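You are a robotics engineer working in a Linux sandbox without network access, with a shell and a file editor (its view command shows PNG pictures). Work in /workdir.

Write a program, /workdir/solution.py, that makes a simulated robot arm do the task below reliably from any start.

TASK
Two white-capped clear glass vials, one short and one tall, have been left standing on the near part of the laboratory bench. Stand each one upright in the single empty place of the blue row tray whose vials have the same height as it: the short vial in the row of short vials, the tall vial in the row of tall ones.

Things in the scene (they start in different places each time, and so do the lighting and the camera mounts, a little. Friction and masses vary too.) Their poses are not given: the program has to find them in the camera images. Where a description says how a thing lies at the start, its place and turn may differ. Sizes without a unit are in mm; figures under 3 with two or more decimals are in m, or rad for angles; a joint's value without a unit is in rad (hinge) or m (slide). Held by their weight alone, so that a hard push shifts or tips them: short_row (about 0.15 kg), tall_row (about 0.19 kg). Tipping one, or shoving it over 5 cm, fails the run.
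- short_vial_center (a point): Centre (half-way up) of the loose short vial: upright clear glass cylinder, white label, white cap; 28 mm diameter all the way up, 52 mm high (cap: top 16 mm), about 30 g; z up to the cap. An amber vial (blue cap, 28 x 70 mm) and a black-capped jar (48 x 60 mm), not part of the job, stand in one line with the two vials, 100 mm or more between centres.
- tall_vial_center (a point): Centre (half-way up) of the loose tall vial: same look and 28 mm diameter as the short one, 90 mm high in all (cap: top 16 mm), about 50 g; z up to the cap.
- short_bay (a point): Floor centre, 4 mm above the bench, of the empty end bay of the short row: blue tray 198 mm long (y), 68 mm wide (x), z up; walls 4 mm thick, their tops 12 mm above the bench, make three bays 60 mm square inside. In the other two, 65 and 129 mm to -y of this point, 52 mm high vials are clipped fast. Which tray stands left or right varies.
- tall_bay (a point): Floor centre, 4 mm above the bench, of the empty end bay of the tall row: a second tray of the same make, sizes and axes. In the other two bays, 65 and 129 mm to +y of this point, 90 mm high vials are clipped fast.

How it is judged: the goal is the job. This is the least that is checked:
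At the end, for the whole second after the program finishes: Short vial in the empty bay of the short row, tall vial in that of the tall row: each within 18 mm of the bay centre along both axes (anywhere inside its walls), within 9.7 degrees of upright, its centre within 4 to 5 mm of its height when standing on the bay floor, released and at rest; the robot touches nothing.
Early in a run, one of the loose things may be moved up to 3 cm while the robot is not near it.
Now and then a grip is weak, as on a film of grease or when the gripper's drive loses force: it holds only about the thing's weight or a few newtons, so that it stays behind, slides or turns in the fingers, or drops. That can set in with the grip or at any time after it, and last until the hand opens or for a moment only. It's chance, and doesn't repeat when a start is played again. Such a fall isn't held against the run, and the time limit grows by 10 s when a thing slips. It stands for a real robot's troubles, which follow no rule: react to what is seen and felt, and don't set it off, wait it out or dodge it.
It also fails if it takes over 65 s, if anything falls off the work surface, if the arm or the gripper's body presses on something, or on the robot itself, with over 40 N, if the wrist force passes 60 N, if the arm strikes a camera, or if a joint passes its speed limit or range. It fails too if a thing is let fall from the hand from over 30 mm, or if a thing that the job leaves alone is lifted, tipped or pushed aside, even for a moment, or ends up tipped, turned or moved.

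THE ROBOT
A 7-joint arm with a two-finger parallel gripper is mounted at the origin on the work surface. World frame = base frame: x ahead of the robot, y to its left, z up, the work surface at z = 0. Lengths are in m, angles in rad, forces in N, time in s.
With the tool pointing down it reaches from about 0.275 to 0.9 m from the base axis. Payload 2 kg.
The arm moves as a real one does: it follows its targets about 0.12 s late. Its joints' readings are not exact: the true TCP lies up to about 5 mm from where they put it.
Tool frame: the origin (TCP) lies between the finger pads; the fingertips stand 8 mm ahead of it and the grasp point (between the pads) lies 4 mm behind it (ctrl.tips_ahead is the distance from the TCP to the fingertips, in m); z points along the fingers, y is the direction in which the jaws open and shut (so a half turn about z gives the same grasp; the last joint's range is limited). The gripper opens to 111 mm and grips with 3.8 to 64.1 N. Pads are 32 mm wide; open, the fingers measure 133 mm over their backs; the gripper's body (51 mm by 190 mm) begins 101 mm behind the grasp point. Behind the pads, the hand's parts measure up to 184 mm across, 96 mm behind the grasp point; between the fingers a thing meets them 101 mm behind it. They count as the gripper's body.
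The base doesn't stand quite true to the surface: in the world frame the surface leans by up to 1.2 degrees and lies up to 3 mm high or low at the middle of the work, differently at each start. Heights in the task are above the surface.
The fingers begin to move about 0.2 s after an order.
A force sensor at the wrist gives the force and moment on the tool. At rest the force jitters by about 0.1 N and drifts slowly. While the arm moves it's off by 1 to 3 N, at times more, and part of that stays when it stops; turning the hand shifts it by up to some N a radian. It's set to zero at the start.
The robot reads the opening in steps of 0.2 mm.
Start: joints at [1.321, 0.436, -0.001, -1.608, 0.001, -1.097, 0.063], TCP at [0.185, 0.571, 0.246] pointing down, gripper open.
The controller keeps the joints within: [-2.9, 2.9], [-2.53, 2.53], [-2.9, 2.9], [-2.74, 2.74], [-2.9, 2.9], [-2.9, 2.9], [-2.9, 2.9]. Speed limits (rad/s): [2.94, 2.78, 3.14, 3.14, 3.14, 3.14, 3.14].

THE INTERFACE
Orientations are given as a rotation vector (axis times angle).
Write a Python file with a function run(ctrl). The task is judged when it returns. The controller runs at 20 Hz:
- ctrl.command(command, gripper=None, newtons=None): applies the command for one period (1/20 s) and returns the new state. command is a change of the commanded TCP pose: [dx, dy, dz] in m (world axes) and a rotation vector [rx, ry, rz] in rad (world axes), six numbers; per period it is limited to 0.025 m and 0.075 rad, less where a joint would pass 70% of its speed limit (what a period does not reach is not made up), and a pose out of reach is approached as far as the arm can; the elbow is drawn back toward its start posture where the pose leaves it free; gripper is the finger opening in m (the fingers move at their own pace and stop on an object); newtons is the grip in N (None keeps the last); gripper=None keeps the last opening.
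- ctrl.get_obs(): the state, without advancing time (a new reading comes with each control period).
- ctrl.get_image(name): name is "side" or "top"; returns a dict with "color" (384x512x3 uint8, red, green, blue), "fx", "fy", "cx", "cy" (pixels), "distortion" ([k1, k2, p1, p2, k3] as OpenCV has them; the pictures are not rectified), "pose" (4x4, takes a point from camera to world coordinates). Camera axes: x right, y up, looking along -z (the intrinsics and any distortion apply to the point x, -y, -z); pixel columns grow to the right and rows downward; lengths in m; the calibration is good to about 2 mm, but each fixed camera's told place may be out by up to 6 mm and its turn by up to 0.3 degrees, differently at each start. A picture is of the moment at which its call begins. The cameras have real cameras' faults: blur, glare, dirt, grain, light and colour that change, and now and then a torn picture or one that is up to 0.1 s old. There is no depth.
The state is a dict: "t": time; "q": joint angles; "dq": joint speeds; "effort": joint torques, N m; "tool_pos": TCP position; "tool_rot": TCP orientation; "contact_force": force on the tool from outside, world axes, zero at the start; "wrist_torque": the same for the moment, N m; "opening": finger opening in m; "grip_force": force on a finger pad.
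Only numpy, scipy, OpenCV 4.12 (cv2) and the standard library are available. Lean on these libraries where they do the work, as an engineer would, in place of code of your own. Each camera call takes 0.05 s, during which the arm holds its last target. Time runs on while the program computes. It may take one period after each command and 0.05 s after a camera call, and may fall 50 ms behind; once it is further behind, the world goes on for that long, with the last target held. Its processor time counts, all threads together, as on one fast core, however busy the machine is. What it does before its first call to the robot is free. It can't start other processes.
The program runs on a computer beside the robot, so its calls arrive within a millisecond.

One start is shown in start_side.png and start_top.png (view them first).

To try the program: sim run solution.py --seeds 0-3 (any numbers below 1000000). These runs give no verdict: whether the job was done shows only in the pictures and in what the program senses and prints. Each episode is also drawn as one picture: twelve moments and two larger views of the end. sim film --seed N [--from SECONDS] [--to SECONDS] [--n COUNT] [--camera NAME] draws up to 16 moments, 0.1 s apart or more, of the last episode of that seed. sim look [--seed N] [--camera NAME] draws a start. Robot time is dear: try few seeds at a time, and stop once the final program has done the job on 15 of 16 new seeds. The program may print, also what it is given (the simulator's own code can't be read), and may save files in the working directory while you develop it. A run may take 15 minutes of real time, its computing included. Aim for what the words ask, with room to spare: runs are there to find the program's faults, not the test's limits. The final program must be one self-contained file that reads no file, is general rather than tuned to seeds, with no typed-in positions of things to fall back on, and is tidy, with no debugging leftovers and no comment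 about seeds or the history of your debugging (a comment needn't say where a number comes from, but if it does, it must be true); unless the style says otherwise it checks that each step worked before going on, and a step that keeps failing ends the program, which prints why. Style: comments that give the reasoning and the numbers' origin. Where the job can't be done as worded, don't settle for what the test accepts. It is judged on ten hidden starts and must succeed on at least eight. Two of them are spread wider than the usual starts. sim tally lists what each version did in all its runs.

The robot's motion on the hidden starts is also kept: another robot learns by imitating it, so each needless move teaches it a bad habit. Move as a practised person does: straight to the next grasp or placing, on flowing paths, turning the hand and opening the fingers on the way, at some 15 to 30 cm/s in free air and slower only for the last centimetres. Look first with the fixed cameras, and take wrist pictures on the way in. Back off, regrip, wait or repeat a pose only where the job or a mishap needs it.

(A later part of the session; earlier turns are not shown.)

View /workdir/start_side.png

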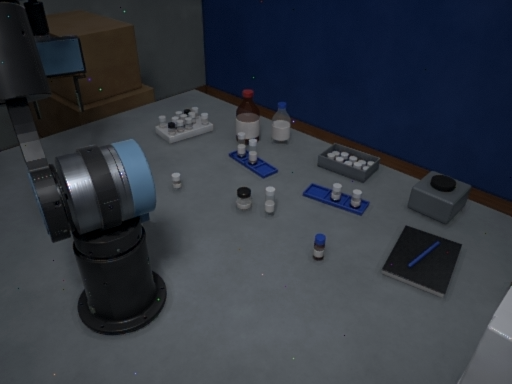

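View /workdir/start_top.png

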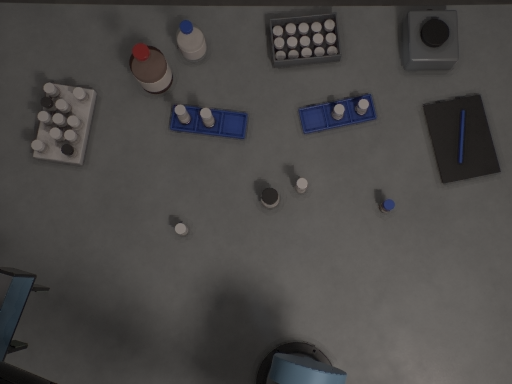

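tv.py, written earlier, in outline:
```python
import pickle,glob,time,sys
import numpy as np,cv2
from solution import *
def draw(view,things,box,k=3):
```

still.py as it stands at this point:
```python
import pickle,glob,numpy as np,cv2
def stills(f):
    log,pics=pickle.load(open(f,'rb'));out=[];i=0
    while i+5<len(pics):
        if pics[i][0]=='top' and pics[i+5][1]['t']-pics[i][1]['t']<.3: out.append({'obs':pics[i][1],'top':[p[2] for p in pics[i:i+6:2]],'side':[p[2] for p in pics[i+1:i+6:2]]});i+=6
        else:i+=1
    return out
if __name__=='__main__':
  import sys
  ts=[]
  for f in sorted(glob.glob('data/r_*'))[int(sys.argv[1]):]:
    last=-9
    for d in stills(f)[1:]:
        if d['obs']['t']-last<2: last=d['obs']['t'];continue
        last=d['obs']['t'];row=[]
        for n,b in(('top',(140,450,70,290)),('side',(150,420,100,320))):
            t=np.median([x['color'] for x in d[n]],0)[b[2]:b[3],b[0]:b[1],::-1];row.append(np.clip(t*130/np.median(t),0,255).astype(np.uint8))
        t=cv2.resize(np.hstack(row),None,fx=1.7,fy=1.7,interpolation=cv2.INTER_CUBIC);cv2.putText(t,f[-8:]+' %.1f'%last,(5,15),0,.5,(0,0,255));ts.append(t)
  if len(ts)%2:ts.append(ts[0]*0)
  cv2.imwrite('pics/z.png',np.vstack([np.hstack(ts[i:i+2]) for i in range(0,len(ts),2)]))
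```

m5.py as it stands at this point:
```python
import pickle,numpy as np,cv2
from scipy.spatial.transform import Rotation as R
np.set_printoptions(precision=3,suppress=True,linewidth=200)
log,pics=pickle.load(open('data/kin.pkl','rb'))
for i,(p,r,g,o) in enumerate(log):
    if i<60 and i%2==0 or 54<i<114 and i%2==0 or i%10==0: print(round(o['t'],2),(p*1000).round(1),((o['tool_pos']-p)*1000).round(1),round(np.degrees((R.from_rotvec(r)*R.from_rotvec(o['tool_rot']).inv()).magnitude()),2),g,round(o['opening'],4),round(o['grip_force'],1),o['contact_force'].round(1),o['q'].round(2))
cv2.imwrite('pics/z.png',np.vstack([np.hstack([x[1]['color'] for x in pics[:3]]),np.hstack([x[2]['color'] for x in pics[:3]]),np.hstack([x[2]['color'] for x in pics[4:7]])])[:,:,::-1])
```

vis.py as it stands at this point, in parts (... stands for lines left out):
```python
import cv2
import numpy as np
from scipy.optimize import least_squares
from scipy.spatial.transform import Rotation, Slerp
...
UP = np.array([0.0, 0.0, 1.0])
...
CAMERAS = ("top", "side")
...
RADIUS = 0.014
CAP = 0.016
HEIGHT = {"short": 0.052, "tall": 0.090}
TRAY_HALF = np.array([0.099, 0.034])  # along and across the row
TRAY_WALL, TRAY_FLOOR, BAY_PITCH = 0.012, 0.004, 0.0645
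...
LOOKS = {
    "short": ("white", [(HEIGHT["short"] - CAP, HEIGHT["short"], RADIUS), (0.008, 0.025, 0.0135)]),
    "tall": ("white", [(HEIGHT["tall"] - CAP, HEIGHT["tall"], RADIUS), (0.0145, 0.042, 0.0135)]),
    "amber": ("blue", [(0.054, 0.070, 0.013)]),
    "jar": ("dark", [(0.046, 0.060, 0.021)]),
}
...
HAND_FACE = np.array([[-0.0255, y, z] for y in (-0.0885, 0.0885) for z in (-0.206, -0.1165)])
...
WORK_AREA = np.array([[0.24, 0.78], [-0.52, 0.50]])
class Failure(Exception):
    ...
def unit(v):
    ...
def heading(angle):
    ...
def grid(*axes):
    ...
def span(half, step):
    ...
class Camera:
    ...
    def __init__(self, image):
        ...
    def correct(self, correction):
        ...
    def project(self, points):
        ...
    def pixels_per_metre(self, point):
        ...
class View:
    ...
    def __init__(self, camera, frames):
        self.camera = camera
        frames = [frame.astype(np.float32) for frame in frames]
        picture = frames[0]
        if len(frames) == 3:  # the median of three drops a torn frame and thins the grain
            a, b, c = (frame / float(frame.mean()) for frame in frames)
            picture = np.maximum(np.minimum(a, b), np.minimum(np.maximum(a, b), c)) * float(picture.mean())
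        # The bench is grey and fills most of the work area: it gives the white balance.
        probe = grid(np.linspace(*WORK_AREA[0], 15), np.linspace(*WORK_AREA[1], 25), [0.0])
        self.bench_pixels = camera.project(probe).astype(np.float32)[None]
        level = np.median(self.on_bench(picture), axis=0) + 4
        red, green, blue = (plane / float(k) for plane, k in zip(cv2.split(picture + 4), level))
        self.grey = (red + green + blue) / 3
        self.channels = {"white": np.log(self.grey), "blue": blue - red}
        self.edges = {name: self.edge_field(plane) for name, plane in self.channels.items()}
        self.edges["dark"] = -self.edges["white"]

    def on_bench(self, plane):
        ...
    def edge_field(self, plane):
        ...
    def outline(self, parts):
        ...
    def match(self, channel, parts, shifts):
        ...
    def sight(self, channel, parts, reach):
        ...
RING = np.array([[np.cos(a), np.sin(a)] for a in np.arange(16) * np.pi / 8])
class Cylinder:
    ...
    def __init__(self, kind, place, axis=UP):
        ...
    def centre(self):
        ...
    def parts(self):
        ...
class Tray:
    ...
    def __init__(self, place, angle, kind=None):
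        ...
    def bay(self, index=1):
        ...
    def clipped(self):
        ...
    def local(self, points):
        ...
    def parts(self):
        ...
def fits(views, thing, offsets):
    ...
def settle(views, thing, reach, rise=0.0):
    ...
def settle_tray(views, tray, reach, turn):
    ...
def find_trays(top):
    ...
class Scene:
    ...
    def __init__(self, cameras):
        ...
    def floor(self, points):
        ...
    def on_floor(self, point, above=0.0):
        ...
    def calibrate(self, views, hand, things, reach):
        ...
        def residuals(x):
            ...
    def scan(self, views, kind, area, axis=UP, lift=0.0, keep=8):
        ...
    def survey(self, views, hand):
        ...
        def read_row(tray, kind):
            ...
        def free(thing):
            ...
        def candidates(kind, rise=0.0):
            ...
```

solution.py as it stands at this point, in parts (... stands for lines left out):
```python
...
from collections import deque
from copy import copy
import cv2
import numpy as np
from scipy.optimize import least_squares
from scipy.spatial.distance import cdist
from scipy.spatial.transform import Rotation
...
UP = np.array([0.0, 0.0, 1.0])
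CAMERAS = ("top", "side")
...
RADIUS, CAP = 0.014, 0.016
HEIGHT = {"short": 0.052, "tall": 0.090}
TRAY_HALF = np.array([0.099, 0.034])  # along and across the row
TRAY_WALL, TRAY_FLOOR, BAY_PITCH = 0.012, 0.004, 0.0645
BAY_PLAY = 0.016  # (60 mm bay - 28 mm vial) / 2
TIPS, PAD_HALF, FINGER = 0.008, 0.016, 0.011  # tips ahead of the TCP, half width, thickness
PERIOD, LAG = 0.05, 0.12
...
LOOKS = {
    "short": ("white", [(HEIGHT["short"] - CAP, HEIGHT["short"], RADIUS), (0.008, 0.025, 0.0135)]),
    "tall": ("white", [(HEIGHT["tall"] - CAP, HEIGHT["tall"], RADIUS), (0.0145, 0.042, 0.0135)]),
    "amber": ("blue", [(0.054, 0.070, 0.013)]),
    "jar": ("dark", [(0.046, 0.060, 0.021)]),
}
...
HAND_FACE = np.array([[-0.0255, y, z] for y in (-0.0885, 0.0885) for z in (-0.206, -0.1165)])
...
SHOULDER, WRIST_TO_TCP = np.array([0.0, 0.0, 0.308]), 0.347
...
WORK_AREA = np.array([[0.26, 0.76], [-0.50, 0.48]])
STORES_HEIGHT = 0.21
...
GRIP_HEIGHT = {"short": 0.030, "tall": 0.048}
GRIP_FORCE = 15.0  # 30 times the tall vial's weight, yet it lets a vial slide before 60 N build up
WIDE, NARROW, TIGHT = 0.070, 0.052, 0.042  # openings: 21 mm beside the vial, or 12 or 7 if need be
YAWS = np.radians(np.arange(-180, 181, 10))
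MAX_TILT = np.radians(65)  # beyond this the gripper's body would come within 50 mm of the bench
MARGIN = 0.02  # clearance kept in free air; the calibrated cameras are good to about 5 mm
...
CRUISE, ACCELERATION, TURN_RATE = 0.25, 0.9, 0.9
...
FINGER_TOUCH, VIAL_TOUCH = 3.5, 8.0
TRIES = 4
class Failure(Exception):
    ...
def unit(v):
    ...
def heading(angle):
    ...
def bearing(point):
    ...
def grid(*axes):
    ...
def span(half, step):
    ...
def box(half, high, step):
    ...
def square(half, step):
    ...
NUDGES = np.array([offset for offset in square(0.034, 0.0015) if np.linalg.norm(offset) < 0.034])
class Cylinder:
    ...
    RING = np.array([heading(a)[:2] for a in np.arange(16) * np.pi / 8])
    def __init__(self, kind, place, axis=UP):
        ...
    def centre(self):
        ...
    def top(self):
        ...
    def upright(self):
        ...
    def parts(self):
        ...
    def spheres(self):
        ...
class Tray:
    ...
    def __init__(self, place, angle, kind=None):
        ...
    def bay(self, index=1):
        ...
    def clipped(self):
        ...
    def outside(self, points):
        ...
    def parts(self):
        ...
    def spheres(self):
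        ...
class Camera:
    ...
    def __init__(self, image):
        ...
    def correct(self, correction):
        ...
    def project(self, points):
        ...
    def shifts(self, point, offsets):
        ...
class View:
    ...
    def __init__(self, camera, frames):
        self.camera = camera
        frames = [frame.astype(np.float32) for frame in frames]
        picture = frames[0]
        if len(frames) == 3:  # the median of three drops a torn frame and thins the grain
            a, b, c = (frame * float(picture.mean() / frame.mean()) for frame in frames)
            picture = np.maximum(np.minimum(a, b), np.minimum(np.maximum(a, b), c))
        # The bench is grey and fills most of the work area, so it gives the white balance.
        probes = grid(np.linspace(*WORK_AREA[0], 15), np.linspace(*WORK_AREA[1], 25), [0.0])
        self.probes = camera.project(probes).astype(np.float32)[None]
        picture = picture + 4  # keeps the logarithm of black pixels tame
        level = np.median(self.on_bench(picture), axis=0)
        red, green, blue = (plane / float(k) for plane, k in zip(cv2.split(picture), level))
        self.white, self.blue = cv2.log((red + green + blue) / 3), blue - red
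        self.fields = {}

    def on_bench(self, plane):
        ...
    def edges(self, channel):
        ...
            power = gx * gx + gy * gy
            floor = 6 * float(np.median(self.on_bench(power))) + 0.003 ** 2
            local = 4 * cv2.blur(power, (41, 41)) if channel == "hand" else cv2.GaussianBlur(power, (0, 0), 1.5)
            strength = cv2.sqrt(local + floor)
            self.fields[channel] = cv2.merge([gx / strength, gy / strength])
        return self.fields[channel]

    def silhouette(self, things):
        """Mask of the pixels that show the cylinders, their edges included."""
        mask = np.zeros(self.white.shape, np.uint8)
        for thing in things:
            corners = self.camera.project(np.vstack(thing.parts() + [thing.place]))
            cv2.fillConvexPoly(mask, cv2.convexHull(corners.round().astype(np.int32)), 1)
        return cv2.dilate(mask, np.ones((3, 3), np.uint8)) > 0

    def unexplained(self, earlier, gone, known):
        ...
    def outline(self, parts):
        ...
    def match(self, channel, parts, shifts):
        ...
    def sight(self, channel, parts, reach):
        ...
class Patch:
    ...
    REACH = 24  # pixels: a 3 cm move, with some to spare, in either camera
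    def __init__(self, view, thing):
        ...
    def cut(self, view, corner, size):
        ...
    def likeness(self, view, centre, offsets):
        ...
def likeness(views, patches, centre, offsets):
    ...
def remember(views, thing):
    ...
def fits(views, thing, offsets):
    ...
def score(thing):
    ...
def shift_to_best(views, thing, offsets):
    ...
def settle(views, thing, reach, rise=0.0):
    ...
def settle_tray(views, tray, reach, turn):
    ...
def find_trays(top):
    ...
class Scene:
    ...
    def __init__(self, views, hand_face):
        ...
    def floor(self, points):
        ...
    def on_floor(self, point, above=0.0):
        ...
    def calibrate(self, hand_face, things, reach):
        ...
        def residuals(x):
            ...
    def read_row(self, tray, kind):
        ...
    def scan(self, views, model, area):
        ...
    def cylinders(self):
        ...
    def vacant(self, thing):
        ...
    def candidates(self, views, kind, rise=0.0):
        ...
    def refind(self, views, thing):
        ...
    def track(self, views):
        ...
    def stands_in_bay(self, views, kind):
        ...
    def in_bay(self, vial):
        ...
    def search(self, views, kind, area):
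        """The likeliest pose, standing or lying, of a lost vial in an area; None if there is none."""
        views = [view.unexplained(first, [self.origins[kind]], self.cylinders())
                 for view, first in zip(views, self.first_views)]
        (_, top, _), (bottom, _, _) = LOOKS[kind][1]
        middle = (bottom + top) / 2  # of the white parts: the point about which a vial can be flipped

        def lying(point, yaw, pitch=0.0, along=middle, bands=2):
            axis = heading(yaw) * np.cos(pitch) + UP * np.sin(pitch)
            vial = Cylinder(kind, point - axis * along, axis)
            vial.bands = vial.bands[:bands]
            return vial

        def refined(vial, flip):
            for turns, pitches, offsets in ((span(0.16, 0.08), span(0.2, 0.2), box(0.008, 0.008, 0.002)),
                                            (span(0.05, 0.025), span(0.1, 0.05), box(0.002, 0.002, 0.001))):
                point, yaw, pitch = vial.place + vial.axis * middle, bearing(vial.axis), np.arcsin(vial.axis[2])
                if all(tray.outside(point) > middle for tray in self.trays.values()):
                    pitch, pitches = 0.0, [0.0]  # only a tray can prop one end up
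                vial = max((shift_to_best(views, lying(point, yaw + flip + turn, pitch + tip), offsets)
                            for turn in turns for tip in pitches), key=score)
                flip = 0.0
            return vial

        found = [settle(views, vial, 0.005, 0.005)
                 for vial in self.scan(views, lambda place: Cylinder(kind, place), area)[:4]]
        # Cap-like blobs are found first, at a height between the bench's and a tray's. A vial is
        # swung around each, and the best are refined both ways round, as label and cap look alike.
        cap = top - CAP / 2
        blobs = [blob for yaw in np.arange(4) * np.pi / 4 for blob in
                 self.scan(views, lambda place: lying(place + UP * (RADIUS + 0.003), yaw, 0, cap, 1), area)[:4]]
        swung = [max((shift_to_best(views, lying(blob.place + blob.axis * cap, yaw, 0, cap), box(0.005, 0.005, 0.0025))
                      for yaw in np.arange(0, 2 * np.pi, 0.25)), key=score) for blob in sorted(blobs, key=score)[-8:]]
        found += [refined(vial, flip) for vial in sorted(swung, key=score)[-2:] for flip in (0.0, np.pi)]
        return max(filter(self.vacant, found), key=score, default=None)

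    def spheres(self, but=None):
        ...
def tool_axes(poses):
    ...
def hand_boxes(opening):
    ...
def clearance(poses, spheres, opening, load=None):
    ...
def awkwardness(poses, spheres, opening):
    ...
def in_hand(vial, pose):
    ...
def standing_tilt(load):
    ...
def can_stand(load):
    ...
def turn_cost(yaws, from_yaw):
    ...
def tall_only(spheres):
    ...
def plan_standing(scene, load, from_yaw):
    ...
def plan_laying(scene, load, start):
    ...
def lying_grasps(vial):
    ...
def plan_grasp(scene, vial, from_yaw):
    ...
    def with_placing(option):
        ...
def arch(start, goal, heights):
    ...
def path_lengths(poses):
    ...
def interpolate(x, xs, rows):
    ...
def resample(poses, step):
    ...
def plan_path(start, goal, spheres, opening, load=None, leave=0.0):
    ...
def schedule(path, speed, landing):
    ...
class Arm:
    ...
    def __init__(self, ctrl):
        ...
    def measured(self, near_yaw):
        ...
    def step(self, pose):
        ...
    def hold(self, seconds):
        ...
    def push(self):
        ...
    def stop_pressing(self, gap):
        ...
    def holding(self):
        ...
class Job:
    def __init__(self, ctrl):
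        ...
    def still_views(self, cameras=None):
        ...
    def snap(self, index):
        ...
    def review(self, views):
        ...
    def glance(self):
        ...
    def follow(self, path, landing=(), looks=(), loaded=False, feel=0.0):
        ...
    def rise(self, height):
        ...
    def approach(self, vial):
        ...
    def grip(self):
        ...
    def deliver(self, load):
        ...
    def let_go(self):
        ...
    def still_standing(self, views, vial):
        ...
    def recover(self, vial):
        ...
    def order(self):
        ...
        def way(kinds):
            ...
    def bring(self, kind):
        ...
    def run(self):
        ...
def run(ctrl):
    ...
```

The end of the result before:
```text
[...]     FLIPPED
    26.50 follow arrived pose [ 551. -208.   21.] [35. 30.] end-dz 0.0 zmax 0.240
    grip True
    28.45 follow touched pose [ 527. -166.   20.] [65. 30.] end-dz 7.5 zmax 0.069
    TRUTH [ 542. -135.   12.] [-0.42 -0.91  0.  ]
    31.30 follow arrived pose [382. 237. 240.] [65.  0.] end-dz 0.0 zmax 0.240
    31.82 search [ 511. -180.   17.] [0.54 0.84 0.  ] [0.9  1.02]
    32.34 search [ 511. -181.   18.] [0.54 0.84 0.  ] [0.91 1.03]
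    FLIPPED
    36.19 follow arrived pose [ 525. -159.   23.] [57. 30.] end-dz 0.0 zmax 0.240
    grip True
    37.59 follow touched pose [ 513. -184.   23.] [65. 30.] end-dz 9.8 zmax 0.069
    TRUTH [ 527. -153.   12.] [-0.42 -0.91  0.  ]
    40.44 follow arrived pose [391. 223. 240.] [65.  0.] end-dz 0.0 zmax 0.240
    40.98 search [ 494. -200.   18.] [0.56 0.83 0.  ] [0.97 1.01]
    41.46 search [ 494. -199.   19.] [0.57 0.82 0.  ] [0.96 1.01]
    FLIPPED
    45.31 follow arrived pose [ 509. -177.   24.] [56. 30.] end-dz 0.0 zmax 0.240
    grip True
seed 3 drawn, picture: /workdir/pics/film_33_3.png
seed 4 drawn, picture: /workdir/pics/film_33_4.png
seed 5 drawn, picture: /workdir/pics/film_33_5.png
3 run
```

```bash
cd /workdir; wc -l solution.py; grep -c "def " solution.py; grep "def \|^class" solution.py | sort | uniq -d; cat > tf.py <<'E'
import pickle,glob,sys,time,os
from tv import *
from still import stills
def samples():
  out=[]
  for f in sorted(glob.glob('data/t_*')):
    st=stills(f.replace('t_','r_'));s,_=mk(st[0]);s.loose.pop('short')
    for t,p,a in pickle.load(open(f,'rb')):
        d=[d for d in st if d['obs']['t']>t][0];v=[View(c,[x['color'] for x in d[n]]) for c,n in zip(s.cameras,CAMERAS)];s.track(v)
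        r=s.search(v,'short',np.c_[p[:2]-.12,p[:2]+.12])
        if r.axis@a<0: r=Cylinder('short',r.place+r.axis*.060,-r.axis)
        out.append((v,r,d))
  return out
if __name__=='__main__':
  X=samples();pickle.dump(X,open('data/X.pk','wb'));ts=[]
  for v,r,d in X:
    row=[]
    for w,n in zip(v,CAMERAS):
        e=unit(np.cross(r.axis,r.centre-w.camera.place));P=grid(np.arange(-.028,.028,.00025),np.arange(-.02,.08,.00025))
        uv=w.camera.project(r.place+P[:,:1]*e+P[:,1:]*r.axis).astype(np.float32).reshape(224,400,2)
        t=cv2.remap(np.mean([x['color'] for x in d[n]],0).astype(np.float32),uv,None,cv2.INTER_CUBIC)[:,:,::-1];lo,hi=np.percentile(t,[.5,99.8]);t=np.clip((t-lo)/(hi-lo)*255,0,255).astype(np.uint8).copy()
        for z in(0,8,25,36,52):cv2.line(t,(80+z*4,0),(80+z*4,20),(0,0,255))
        row.append(t)
    ts.append(np.hstack(row))
  if len(ts)%2:ts.append(ts[0]*0)
  cv2.imwrite('pics/z.png',np.vstack([np.hstack(ts[i:i+2]) for i in range(0,len(ts),2)]))
E
python3 tf.py
```

View /workdir/pics/z.png

```text
1039 solution.py
105
    def __init__(self, ctrl):
    def parts(self):
    def spheres(self):
```

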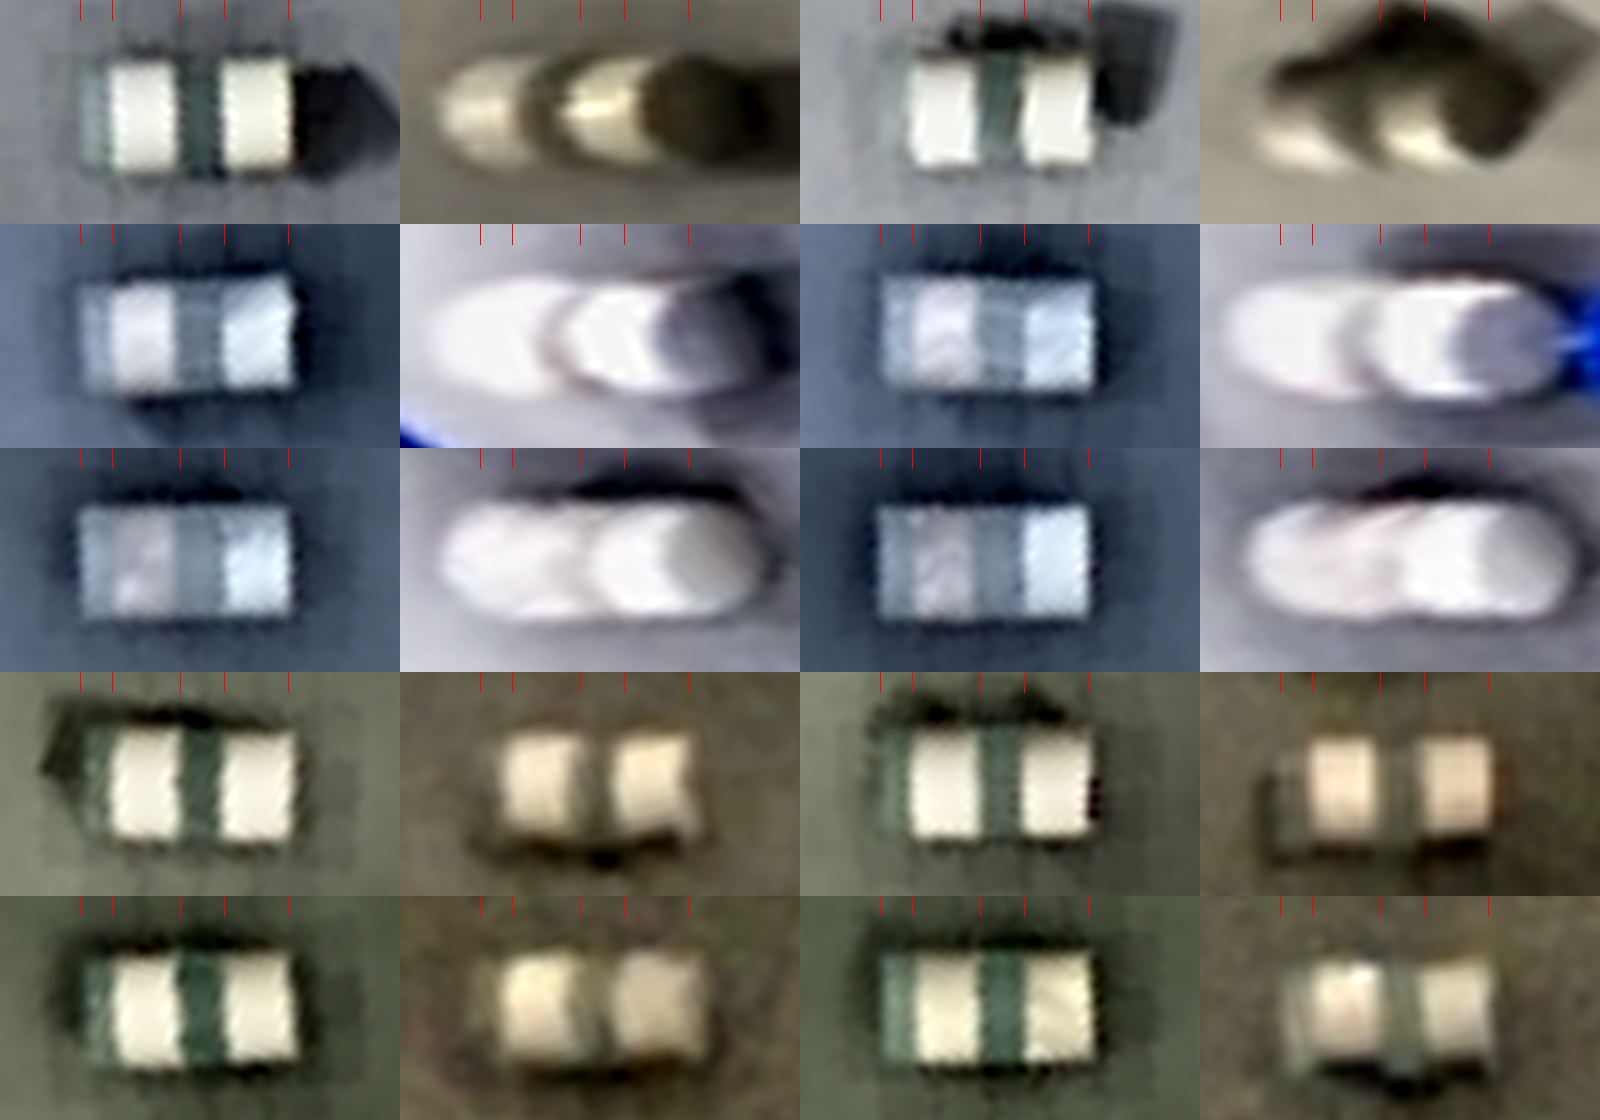

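```bash
cd /workdir; cat > tg.py <<'E'
import pickle,glob
from tf import *
X=pickle.load(open('data/X.pk','rb'))
f=[f for f in glob.glob('data/r_*') if f.endswith('8276.pkl')][0];st=stills(f);s,_=mk(st[0]);d=[d for d in st if d['obs']['t']>19][0]
v=[View(c,[x['color'] for x in d[n]]) for c,n in zip(s.cameras,CAMERAS)];X.append((v,Cylinder('short',[.543,.030,.015],unit(np.array([-.21,-.98,0]))),d))
for v,r,d in X:
    w=v[0];im=np.log(np.mean([x['color'] for x in d['top']],0).astype(np.float32)+4);e=np.cross(r.axis,UP)
    def m(a,b):
        P=grid(np.linspace(-.008,.008,5),np.linspace(a,b,4)/1000);uv=w.camera.project(r.place+P[:,:1]*e+P[:,1:]*r.axis+UP*.008).astype(np.float32)
        return cv2.remap(im,uv[None],None,cv2.INTER_LINEAR)[0].mean(0)
    gap=m(28,32);ft,mi=m(2,5),m(55,58);b0,b1=m(-6,-3),m(63,66);lab,cap=m(11,21),m(39,49)
    g=lambda c:100*(c[1]-c[0])
    print('step %.2f %.2f'%((ft-b0).mean(),(mi-b1).mean()),'vs gap %.2f %.2f'%((ft-gap).mean(),(mi-gap).mean()),'green foot %.1f mirror %.1f gap %.1f'%(g(ft),g(mi),g(gap)),'label %.1f cap %.1f'%(g(lab),g(cap)),'cap-lab %.2f'%(cap-lab).mean())
E
python3 tg.py
```

```text
step 0.08 -0.08 vs gap 0.25 -0.30 green foot 4.0 mirror -1.6 gap 5.7 label 0.3 cap 0.3 cap-lab -0.00
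step 0.04 -0.07 vs gap 0.23 -0.16 green foot 2.8 mirror 1.5 gap 5.2 label 0.1 cap 0.2 cap-lab -0.01
step 0.18 -0.08 vs gap 0.11 -0.40 green foot 5.1 mirror 5.3 gap 5.4 label 1.0 cap 3.3 cap-lab 0.00
step 0.20 -0.08 vs gap 0.04 -0.40 green foot 5.3 mirror 5.0 gap 5.3 label 1.1 cap 4.7 cap-lab 0.00
step 0.35 -0.09 vs gap 0.06 -0.36 green foot 5.5 mirror 4.6 gap 5.7 label 1.5 cap 4.6 cap-lab 0.11
step 0.40 -0.09 vs gap 0.03 -0.33 green foot 5.5 mirror 4.3 gap 5.7 label 1.2 cap 4.0 cap-lab 0.14
step 0.13 -0.08 vs gap 0.08 -0.00 green foot 3.9 mirror -0.3 gap 5.0 label -0.7 cap -0.9 cap-lab -0.00
step 0.03 -0.08 vs gap 0.07 -0.17 green foot 4.3 mirror -1.4 gap 4.6 label -0.8 cap -1.2 cap-lab -0.02
step 0.12 -0.08 vs gap 0.06 -0.12 green foot 4.4 mirror 0.6 gap 6.3 label -0.6 cap -0.7 cap-lab -0.03
step 0.21 -0.09 vs gap 0.10 -0.20 green foot 5.2 mirror 0.7 gap 6.8 label -1.0 cap -1.4 cap-lab -0.01
step -0.16 0.02 vs gap -0.11 0.06 green foot 2.3 mirror 0.8 gap 2.1 label 0.1 cap 0.0 cap-lab -0.00
```

```bash
cd /workdir; python3 - <<'E'
s=open('solution.py').read()
def rep(a,b):
    global s
    assert s.count(a)==1,a
    s=s.replace(a,b)
def cut(a,b,new):
    global s
    i=s.index(a);j=s.index(b,i);s=s[:i]+new+s[j:]
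rep('''        self.white, self.blue = cv2.log((red + green + blue) / 3), blue - red
''','''        grey = (red + green + blue) / 3
        self.white, self.blue, self.green = cv2.log(grey), blue - red, green / grey
''')
rep('''    def silhouette(self''','''    def foot_evidence(self, vial):
        """How much a lying vial looks the way round that it is said to, seen from above.

        The short vial's cap and label are of one size, so its outline can't tell. But bare glass
        sticks out 8 mm beyond the label; it is 2 to 5 % greener than the bench and, unless the
        picture is burnt out, lighter. The cap is also at least as green as the label."""
        def mean(plane, low, high):
            strip = grid(np.linspace(low, high, 4), span(0.008, 0.004)) @ [vial.axis, np.cross(vial.axis, UP)]
            pixels = self.camera.project(vial.place + UP * RADIUS / 2 + strip).astype(np.float32)
            return cv2.remap(plane, pixels[None], None, cv2.INTER_LINEAR).mean()

        foot, beyond, cap = (0.002, 0.005), (-0.006, -0.003), (vial.height - CAP + 0.003, vial.height - 0.003)
        contrast = np.clip((mean(self.white, *cap) - mean(self.white, *beyond)) / 0.2, 0, 1)
        step = mean(self.white, *foot) - mean(self.white, *beyond)
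        return mean(self.green, *foot) + mean(self.green, *cap) + 0.1 * contrast * step

    def silhouette(self''')
cut("        def refined(","        found = [settle(views, vial, 0.005",'''        def refined(vial, flip):
            for turns, pitches, reach in ((flip + span(0.16, 0.08), span(0.2, 0.2), 0.008),
                                          (span(0.05, 0.025), span(0.1, 0.05), 0.002)):
                point, yaw, pitch = vial.place + vial.axis * middle, bearing(vial.axis), np.arcsin(vial.axis[2])
                offsets = box(reach, reach, reach / 4)
                if all(tray.outside(point) > 0.7 * middle for tray in self.trays.values()):  # flat on the bench
                    point, pitch, pitches, offsets = self.on_floor(point, RADIUS), 0.0, [0.0], square(reach, reach / 4)
                vial = max((shift_to_best(views, lying(point, yaw + turn, pitch + tip), offsets)
                            for turn in turns for tip in pitches), key=score)
            return vial

''')
rep('''        return max(filter(self.vacant, found), key=score, default=None)
''','''        best = max(filter(self.vacant, found), key=score, default=None)
        if best is not None and not best.upright and kind == "short":
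            flipped = Cylinder(kind, best.place + 2 * middle * best.axis, -best.axis)
            flipped.fit = best.fit
            best = max(best, flipped, key=views[0].foot_evidence)
        return best
''')
open('solution.py','w').write(s)
E
cat > tg.py <<'E'
from tf import *
for f in sorted(glob.glob('data/t_*')):
    st=stills(f.replace('t_','r_'));s,_=mk(st[0]);s.loose.pop('short');T=pickle.load(open(f,'rb'))
    for d in st[1:]:
        t,p,a=[x for x in T if x[0]<d['obs']['t']][-1];v=[View(c,[x['color'] for x in d[n]]) for c,n in zip(s.cameras,CAMERAS)];s.track(v)
        r=s.search(v,'short',np.c_[p[:2]-.2,p[:2]+.2]);fl=Cylinder('short',r.place+r.axis*.06,-r.axis)
        print(((r.place-p)*1000).round(),round(r.axis@a,3),r.fit,round(100*(v[0].foot_evidence(r)-v[0].foot_evidence(fl)),1))
E
python3 tg.py; mkdir -p old; python3 ts.py 9 2>&1| head -6
```

```bash
cd /workdir; sed -n 395,720p solution.py
```

```text
[10. 10.  0.] 0.999 [1.13 0.64] 4.0
[10. 10.  0.] 0.999 [1.13 0.64] 3.9
[ 3. -2. -0.] 0.999 [1.06 0.41] 2.3
[ 3. -2. -0.] 0.999 [1.06 0.41] 2.4
[ 3. -2. -0.] 0.999 [1.06 0.41] 2.5
[ 3. -2. -0.] 0.999 [1.06 0.41] 2.5
[ 3. -2. -0.] 0.999 [1.06 0.41] 2.3
[-3.  7.  0.] 1.0 [0.96 0.62] 3.5
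[-2.  8.  0.] 0.999 [0.92 0.66] 2.0
[4. 2. 0.] 0.979 [0.94 0.85] 3.7
[4. 2. 0.] 0.979 [0.94 0.86] 3.9
[5. 3. 0.] 0.983 [0.86 0.86] 6.0
[4. 3. 0.] 0.985 [0.88 0.85] 6.4
[3. 3. 0.] 0.987 [0.93 0.89] 6.3
[3. 3. 0.] 0.986 [0.94 0.87] 6.4
[-2.  0. -0.] 1.0 [1.1 0.8] 3.8
[-2.  0. -0.] 1.0 [1.09 0.8 ] 3.7
[ 1.  0. -0.] 0.999 [1.11 0.73] 3.6
[ 1.  0. -0.] 0.999 [1.11 0.73] 3.6
[ 1.  1. -0.] 0.996 [1.02 0.99] 3.7
[ 0. -2. -0.] 1.0 [1.05 0.94] 3.7
[ 0. -2. -0.] 1.0 [1.05 0.94] 3.5
[ 0.  1. -0.] 0.996 [1.06 0.76] 4.3
[ 0.  1. -0.] 0.996 [1.06 0.75] 4.3
2870.pkl 7.7 short 0.64s [535. 128.   2.] [0. 0. 1.] [1.2 0.8]  next 0.86
2870.pkl 19.2 tall 0.96s [ 411. -153.   13.] [0.98 0.16 0.15] [1.06 0.71] raw 1.98 flip 1.59 next 0.95
6514.pkl 8.8 short 0.65s [ 391. -353.    3.] [0. 0. 1.] [0.81 0.95]  next 1.1
6514.pkl 20.0 tall 0.59s [529. -33.  15.] [1.   0.08 0.  ] [0.87 0.73] raw 1.73 flip 1.45 next 1.28
8276.pkl 6.8 tall 0.66s [532. 289.  -2.] [0. 0. 1.] [0.97 1.21]  next 0.9
8276.pkl 19.9 short 0.64s [543.  30.  13.] [-0.21 -0.98  0.  ] [0.93 0.92] raw 2.0 flip 1.84 next 0.9
```

```text
    step = 0.005
    xs, ys = (np.arange(low, high + 0.03, step) for low, high in WORK_AREA)
    plan = grid(xs, ys, [0.0])
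    pixels = top.camera.project(plan).astype(np.float32).reshape(len(xs), len(ys), 2)
    blue = cv2.remap(cv2.GaussianBlur(top.blue, (0, 0), 1), pixels, None, cv2.INTER_LINEAR)
    blue = np.clip(blue / (0.5 * np.percentile(blue, 98)), 0, 1).astype(np.float32)
    window, angles, scores = square(0.12, step), np.arange(0, np.pi, 0.1), []
    for angle in angles:  # blue within the rectangle counts for it, blue just outside against it
        outside = Tray(np.zeros(3), angle).outside(window).reshape(len(span(0.12, step)), -1)
        kernel = (1.0 * (outside < 0) - ((outside > 0.003) & (outside < 0.012))) / (outside < 0).sum()
        scores.append(cv2.filter2D(blue, -1, kernel).ravel())
    scores, trays = np.array(scores), []
    for _ in range(2):
        turn, spot = np.unravel_index(scores.argmax(), scores.shape)
        if scores[turn, spot] < 0.35:  # a tray with two vials in it gives about 0.8
            raise Failure("two blue trays are not to be seen")
        trays.append(settle_tray([top], Tray(plan[spot], angles[turn]), 0.009, 0.08))
        scores[:, trays[-1].outside(plan) < 0.03] = 0
    return trays


class Scene:
    """The calibrated cameras, the bench and the things on it, found in the first views."""

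    def __init__(self, views, hand_face):
        self.first_views = views
        self.cameras = [view.camera for view in views]
        self.bench = np.zeros(3)  # height at the middle of the work area, slope in x, slope in y
        self.loose = {}

        trays = find_trays(views[0])
        self.calibrate(hand_face, trays, 10)
        readings = [[self.read_row(tray, kind) for tray, kind in zip(order, HEIGHT)]
                    for order in (trays, trays[::-1])]
        self.trays = {tray.kind: tray for _, tray in max(readings, key=lambda r: r[0][0] + r[1][0])}

        # The amber vial and the jar show well in any light, so they refine the calibration.
        for kind in ("amber", "jar"):
            self.loose[kind] = max(self.candidates(views[:1], kind, rise=0.0075), key=score)
        self.calibrate(hand_face, [*self.trays.values(), *self.loose.values()], 3)

        # A short vial's outline also fits part of a tall one, so they are chosen as a pair.
        shorts, talls = (self.candidates(views, kind) for kind in HEIGHT)
        pairs = [(s, t) for s in shorts for t in talls if np.linalg.norm(s.place - t.place) > 0.04]
        if not pairs:
            raise Failure("two white-capped vials are not to be seen")
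        self.loose["short"], self.loose["tall"] = max(pairs, key=lambda pair: sum(map(score, pair)))
        for kind, thing in self.loose.items():
            if score(thing) < 1.15:  # the faintest vials gave 1.5; clutter gives up to about 1.1
                raise Failure(f"the {kind} one of the loose things is not to be seen")
        for thing in (*self.trays.values(), *self.loose.values()):
            remember(views, thing)
        self.origins = {kind: copy(self.loose[kind]) for kind in HEIGHT}
        # A vial in its bay will look just like the one clipped in next to it.
        self.samples = {kind: remember(views, tray.clipped()[0]) for kind, tray in self.trays.items()}

    def floor(self, points):
        return self.bench[0] + (points[..., :2] - WORK_AREA.mean(1)) @ self.bench[1:]

    def on_floor(self, point, above=0.0):
        return np.append(point[:2], self.floor(point) + above)

    def calibrate(self, hand_face, things, reach):
        """Bundle adjustment of both cameras and the bench plane.

        The told camera poses can put a point 15 mm off, which is all the play a vial has in its
        bay. The hand's blue face ties the cameras to the robot; the things, seen by both cameras
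        at known heights, tie them to each other and to the bench.
        """
        marks = [("hand", [hand_face], 10)] + [(thing.channel, thing.parts(), reach) for thing in things]
        guess = np.array([np.vstack(parts).mean(0) for _, parts, _ in marks])
        heights = guess[1:, 2] - [thing.place[2] for thing in things]
        seen = [[view.sight(*mark) for mark in marks] for view in self.first_views]
        pixels = np.array([[pixel for pixel, _ in row] for row in seen])
        usable = np.array([[fit for _, fit in row] for row in seen]) > [0.3] + [0.8] * len(things)
        # About half the task's bounds: cameras 6 mm, 0.3 deg; bench 3 mm, 1.2 deg; TCP 5 mm.
        spread = np.array(2 * ([0.0035] * 3 + [0.003] * 3) + [0.002, 0.01, 0.01] + [0.0025] * 3)

        def residuals(x):
            self.bench = x[12:15]
            points = guess + x[15:].reshape(-1, 3)
            errors = [x[:18] / spread, x[18:] / 0.05, (points[1:, 2] - self.floor(points[1:]) - heights) / 0.001]
            for k, camera in enumerate(self.cameras):
                camera.correct(x[6 * k:6 * k + 6])
                errors.append(((camera.project(points) - pixels[k]) * usable[k][:, None] / 0.4).ravel())  # px
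            return np.concatenate(errors)

        x = least_squares(residuals, np.zeros(15 + guess.size), x_scale=0.003, loss="soft_l1", f_scale=2.0,
                          ftol=1e-2).x
        residuals(x)  # leaves the cameras and the bench at the solution
        for thing, shift in zip(things, x[18:].reshape(-1, 3)):
            thing.place = self.on_floor(thing.place + shift)

    def read_row(self, tray, kind):
        """The fit of two `kind` vials clipped into the tray, and the tray turned to suit them."""
        near = box(0.003, 0.003, 0.0015)
        ways = [Tray(tray.place, tray.angle + turn, kind) for turn in (0, np.pi)]
        totals = [sum(score(shift_to_best(self.first_views, vial, near)) for vial in way.clipped()) for way in ways]
        return max(totals), ways[int(np.argmax(totals))]

    def scan(self, views, model, area):
        """The best match per 8 cm tile of `area`, best first; `model` makes a thing at a place."""
        offsets = square(0.04, 0.004)
        tiles = grid(*(np.arange(low + 0.04, high + 0.02, 0.08) for low, high in area), [0.0])
        return sorted((shift_to_best(views, model(self.on_floor(tile)), offsets) for tile in tiles),
                      key=score, reverse=True)

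    def cylinders(self):
        return [*self.loose.values(), *(vial for tray in self.trays.values() for vial in tray.clipped())]

    def vacant(self, thing):
        """Whether the thing keeps out of all known vials and the jar (by 7 mm, for the error)."""
        own, others = thing.spheres(), np.vstack([other.spheres() for other in self.cylinders()])
        return (cdist(own[:, :3], others[:, :3]) > own[:, 3:] + others[:, 3] - 0.007).all()

    def candidates(self, views, kind, rise=0.0):
        """The likeliest places on the open bench for an upright thing."""
        found = [thing for thing in self.scan(views, lambda place: Cylinder(kind, place), WORK_AREA)
                 if self.vacant(thing) and all(tray.outside(thing.place) > 0.005 for tray in self.trays.values())]
        return [settle(self.first_views, thing, 0.005, rise) for thing in found[:5]]

    def refind(self, views, thing):
        """Where a remembered thing stands now; None if it doesn't show."""
        origin = thing.patches[0].place
        both = likeness(views, thing.patches, origin, np.vstack([thing.place - origin, NUDGES]))
        stayed, best = both[:, 0], both[:, 1:].sum(0).argmax()
        there = both[:, 1 + best]
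        # A clear view gives over 0.85 and chance on the arm up to 0.75, in one view only. A new
        # place must not have matched before, as a neighbour of the same look would, and the other
        # view must not still show the old place.
        sure = ((there > 0.8) | (there.mean() > 0.6)) & (there > np.maximum(stayed, thing.lookalikes[:, best]) + 0.1)
        if sure.any() and not ((stayed > 0.8) & (there < stayed - 0.2)).any():
            return self.on_floor(origin + NUDGES[best])
        return thing.place if stayed.max() > 0.6 else None

    def track(self, views):
        """Follow things that were moved; returns whether any was. A hidden one keeps its place."""
        moved = False
        for thing in (*self.trays.values(), *self.loose.values()):
            place = self.refind(views, thing) if thing.patches else None
            if place is not None and np.linalg.norm(place - thing.place) > 0.002:
                thing.place, moved = place, True
        return moved

    def stands_in_bay(self, views, kind):
        """Whether either camera sees a vial upright in the row's bay; if so, its place is noted."""
        tray = self.trays[kind]
        offsets = square(BAY_PLAY, 0.001) @ tray.axes
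        alike = likeness(views, self.samples[kind].patches, tray.bay(), offsets)
        # An empty or hidden bay gave up to 0.76 from above and 0.47 from the side.
        margin = alike.max(1) - [0.83, 0.52]
        if margin.max() > 0:
            self.loose[kind] = Cylinder(kind, tray.bay() + offsets[alike[margin > 0].sum(0).argmax()])
            self.loose[kind].fit = alike.max(1)
        return margin.max() > 0

    def in_bay(self, vial):
        tray = self.trays[vial.kind]
        return (np.abs(tray.axes[:2] @ (vial.place - tray.bay())) < BAY_PLAY).all()

    def search(self, views, kind, area):
        """The likeliest pose, standing or lying, of a lost vial in an area; None if there is none."""
        views = [view.unexplained(first, [self.origins[kind]], self.cylinders())
                 for view, first in zip(views, self.first_views)]
        (_, top, _), (bottom, _, _) = LOOKS[kind][1]
        middle = (bottom + top) / 2  # of the white parts: the point about which a vial can be flipped

        def lying(point, yaw, pitch=0.0, along=middle, bands=2):
            axis = heading(yaw) * np.cos(pitch) + UP * np.sin(pitch)
            vial = Cylinder(kind, point - axis * along, axis)
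            vial.bands = vial.bands[:bands]
            return vial

        def refined(vial, flip):
            for turns, pitches, reach in ((flip + span(0.16, 0.08), span(0.2, 0.2), 0.008),
                                          (span(0.05, 0.025), span(0.1, 0.05), 0.002)):
                point, yaw, pitch = vial.place + vial.axis * middle, bearing(vial.axis), np.arcsin(vial.axis[2])
                offsets = box(reach, reach, reach / 4)
                if all(tray.outside(point) > 0.7 * middle for tray in self.trays.values()):  # flat on the bench
                    point, pitch, pitches, offsets = self.on_floor(point, RADIUS), 0.0, [0.0], square(reach, reach / 4)
                vial = max((shift_to_best(views, lying(point, yaw + turn, pitch + tip), offsets)
                            for turn in turns for tip in pitches), key=score)
            return vial

        found = [settle(views, vial, 0.005, 0.005)
                 for vial in self.scan(views, lambda place: Cylinder(kind, place), area)[:4]]
        # Cap-like blobs are found first, at a height between the bench's and a tray's. A vial is
        # swung around each, and the best are refined both ways round, as label and cap look alike.
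        cap = top - CAP / 2
        blobs = [blob for yaw in np.arange(4) * np.pi / 4 for blob in
                 self.scan(views, lambda place: lying(place + UP * (RADIUS + 0.003), yaw, 0, cap, 1), area)[:4]]
        swung = [max((shift_to_best(views, lying(blob.place + blob.axis * cap, yaw, 0, cap), box(0.005, 0.005, 0.0025))
                      for yaw in np.arange(0, 2 * np.pi, 0.25)), key=score) for blob in sorted(blobs, key=score)[-8:]]
        found += [refined(vial, flip) for vial in sorted(swung, key=score)[-2:] for flip in (0.0, np.pi)]
        best = max(filter(self.vacant, found), key=score, default=None)
        if best is not None and not best.upright and kind == "short":
            flipped = Cylinder(kind, best.place + 2 * middle * best.axis, -best.axis)
            flipped.fit = best.fit
            best = max(best, flipped, key=views[0].foot_evidence)
        return best

    def spheres(self, but=None):
        things = [*self.trays.values(), *(thing for kind, thing in self.loose.items() if kind != but)]
        return np.vstack([thing.spheres() for thing in things])


# -------------------------------------------------------------------------------- planning

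def tool_axes(poses):
    """Rotation matrices of hand poses."""
    yaw, tilt = np.atleast_2d(poses)[:, 3:].T
    return Rotation.from_euler("ZYX", np.c_[yaw, -tilt, np.full_like(yaw, np.pi)]).as_matrix()


def hand_boxes(opening):
    """Fingers, body and wrist as (centre, half sizes) in the tool frame."""
    fingers = [([0, side * (opening + FINGER) / 2, TIPS - 0.055], [PAD_HALF, FINGER / 2, 0.055]) for side in (-1, 1)]
    return np.array(fingers + [([0, 0, -0.155], [0.026, 0.095, 0.055]), ([0, 0, -0.3], [0.06, 0.06, 0.09])])


def clearance(poses, spheres, opening, load=None):
    """The gap between the hand, with any vial it holds, and the nearest sphere, for each pose."""
    local = (spheres[:, :3] - poses[:, None, :3]) @ tool_axes(poses)
    gaps = [np.linalg.norm(np.maximum(np.abs(local - centre) - half, 0), axis=2) for centre, half in hand_boxes(opening)]
    if load is not None:  # a capsule from the vial's cap to as far as its bottom could slide out
        along = np.clip(-local @ load.axis, -load.place @ load.axis - load.height + RADIUS, load.height - RADIUS / 2)
        gaps.append(np.linalg.norm(local + along[..., None] * load.axis, axis=2) - RADIUS)
    return (np.min(gaps, axis=0) - spheres[:, 3]).min(1)


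def awkwardness(poses, spheres, opening):
    """Cost of hand poses at the bench: 1 is about as bad as a quarter turn of the hand."""
    axes = tool_axes(poses)
    cost = 40 * (np.maximum(0.025 - clearance(poses, spheres, opening), 0) / 0.025) ** 2
    body = poses[:, None, :3] + grid([-0.026, 0.026], [-0.095, 0.095], [-0.1, -0.21]) @ axes.transpose(0, 2, 1)
    beyond = np.maximum((body[..., :2] - WORK_AREA[:, 1]).max(2), 0) * (body[..., 2] < STORES_HEIGHT)
    cost += 40 * beyond.max(1)
    # The wrist must stay well off the robot's own column and within the 0.95 m of the arm.
    wrist = poses[:, :3] - WRIST_TO_TCP * axes[:, :, 2]
    cost += 100 * np.maximum(0.33 - np.hypot(*wrist[:, :2].T), 0)
    cost += 100 * np.maximum(np.linalg.norm(wrist - SHOULDER, axis=1) - 0.86, 0)
    # The last joint is about (bearing - yaw) and ends at 2.9; the elbow's swing takes up to 0.6.
    return cost + 50 * np.maximum(np.abs(bearing(wrist) - poses[:, 3]) - 2.2, 0)


def in_hand(vial, pose):
    """The vial in the tool frame, once the jaws have centred it."""
    axes = tool_axes(pose)[0]
    return Cylinder(vial.kind, (vial.place - pose[:3]) @ axes * [1, 0, 1], unit(vial.axis @ axes * [1, 0, 1]))


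def standing_tilt(load):
    """The hand's tilt at which the vial in it stands upright."""
    return np.arctan2(load.axis[0], -load.axis[2])


def can_stand(load):
    return abs(standing_tilt(load)) < MAX_TILT


def turn_cost(yaws, from_yaw):
    return np.abs(yaws - from_yaw) / (np.pi / 2)


def tall_only(spheres):
    """Without the trays' walls, which the fingers stay above when a vial is upright."""
    return spheres[spheres[:, 3] > TRAY_WALL / 2]


def plan_standing(scene, load, from_yaw):
    """The best pose for standing the load on the centre of its bay, and its cost."""
    poses = grid([0], [0], [0], YAWS, [standing_tilt(load)])
    poses[:, :3] = scene.trays[load.kind].bay() - tool_axes(poses) @ load.place
    cost = awkwardness(poses, tall_only(scene.spheres(but=load.kind)), NARROW) + turn_cost(YAWS, from_yaw)
    return poses[cost.argmin()], cost.min()


def plan_laying(scene, load, start):
    """The best pose for laying the load on open bench, where a leaning hand can take it again."""
    side = np.sign(load.axis[0])
    (x, y), spheres = WORK_AREA.mean(1), scene.spheres()
    spots = grid(x + span(0.12, 0.04), y + span(0.24, 0.04), [0.0])
    room = (cdist(spots[:, :2], spheres[:, :2]) - spheres[:, 3]).min(1)
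    spots = spots[room >= min(0.08, room.max())]
    spots = spots[np.argsort(np.linalg.norm(spots - start[:3], axis=1))[:12]]
    poses = np.array([[*scene.on_floor(spot, RADIUS), yaw, standing_tilt(load) - side * np.pi / 2]
                      for spot in spots for yaw in YAWS[::2]])
    poses[:, :3] -= tool_axes(poses) @ load.centre
    regrasps = np.c_[poses[:, :4], np.full(len(poses), -side * np.pi / 4)]
    cost = (awkwardness(poses, spheres, NARROW) + awkwardness(regrasps, spheres, WIDE)
            + turn_cost(poses[:, 3], start[3]) + 5 * np.linalg.norm(poses[:, :3] - start[:3], axis=1))
    return poses[cost.argmin()]


def lying_grasps(vial):
    """The quarter turn that rights a lying vial is shared between a lean toward its cap at the
    grasp and the opposite lean at the bay. The pads' lowest corner goes 10 mm below its axis."""
    poses = []
    for along in {GRIP_HEIGHT[vial.kind] + 0.004, GRIP_HEIGHT["short"] + 0.004}:
        for half_turns in (-1, 0, 1):
            for lean in np.radians([-30, -15, 0, 15, 30, 38, 45]):
                lift = TIPS * np.cos(lean) + PAD_HALF * abs(np.sin(lean)) - 0.010
                poses.append([*(vial.place + vial.axis * along + UP * lift),
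                              bearing(vial.axis) + half_turns * np.pi, lean if half_turns else -lean])
    return np.array(poses)


def plan_grasp(scene, vial, from_yaw):
    """The best grasp pose and opening, counting the placing that follows."""
    spheres = scene.spheres(but=vial.kind)
    if vial.upright:
        poses = np.array([[*(vial.place + UP * GRIP_HEIGHT[vial.kind]), yaw, 0.0] for yaw in YAWS])
        spheres = tall_only(spheres)
    else:
        poses = lying_grasps(vial)
    # A grasp that can't stand the vial up means laying it down elsewhere first: a last resort.
    loads = [in_hand(vial, pose) for pose in poses]
    base = turn_cost(poses[:, 3], from_yaw) + [0 if can_stand(load) else 15 for load in loads]
    options = sorted((cost, k, opening) for opening, extra in ((WIDE, 0), (NARROW, 1), (TIGHT, 6))
                     for k, cost in enumerate(base + extra + awkwardness(poses, spheres, opening)))

    def with_placing(option):
        cost, k, _ = option
        return cost + (0.9 * plan_standing(scene, loads[k], poses[k, 3])[1] if can_stand(loads[k]) else 0)

    _, k, opening = min(options[:8], key=with_placing)
```

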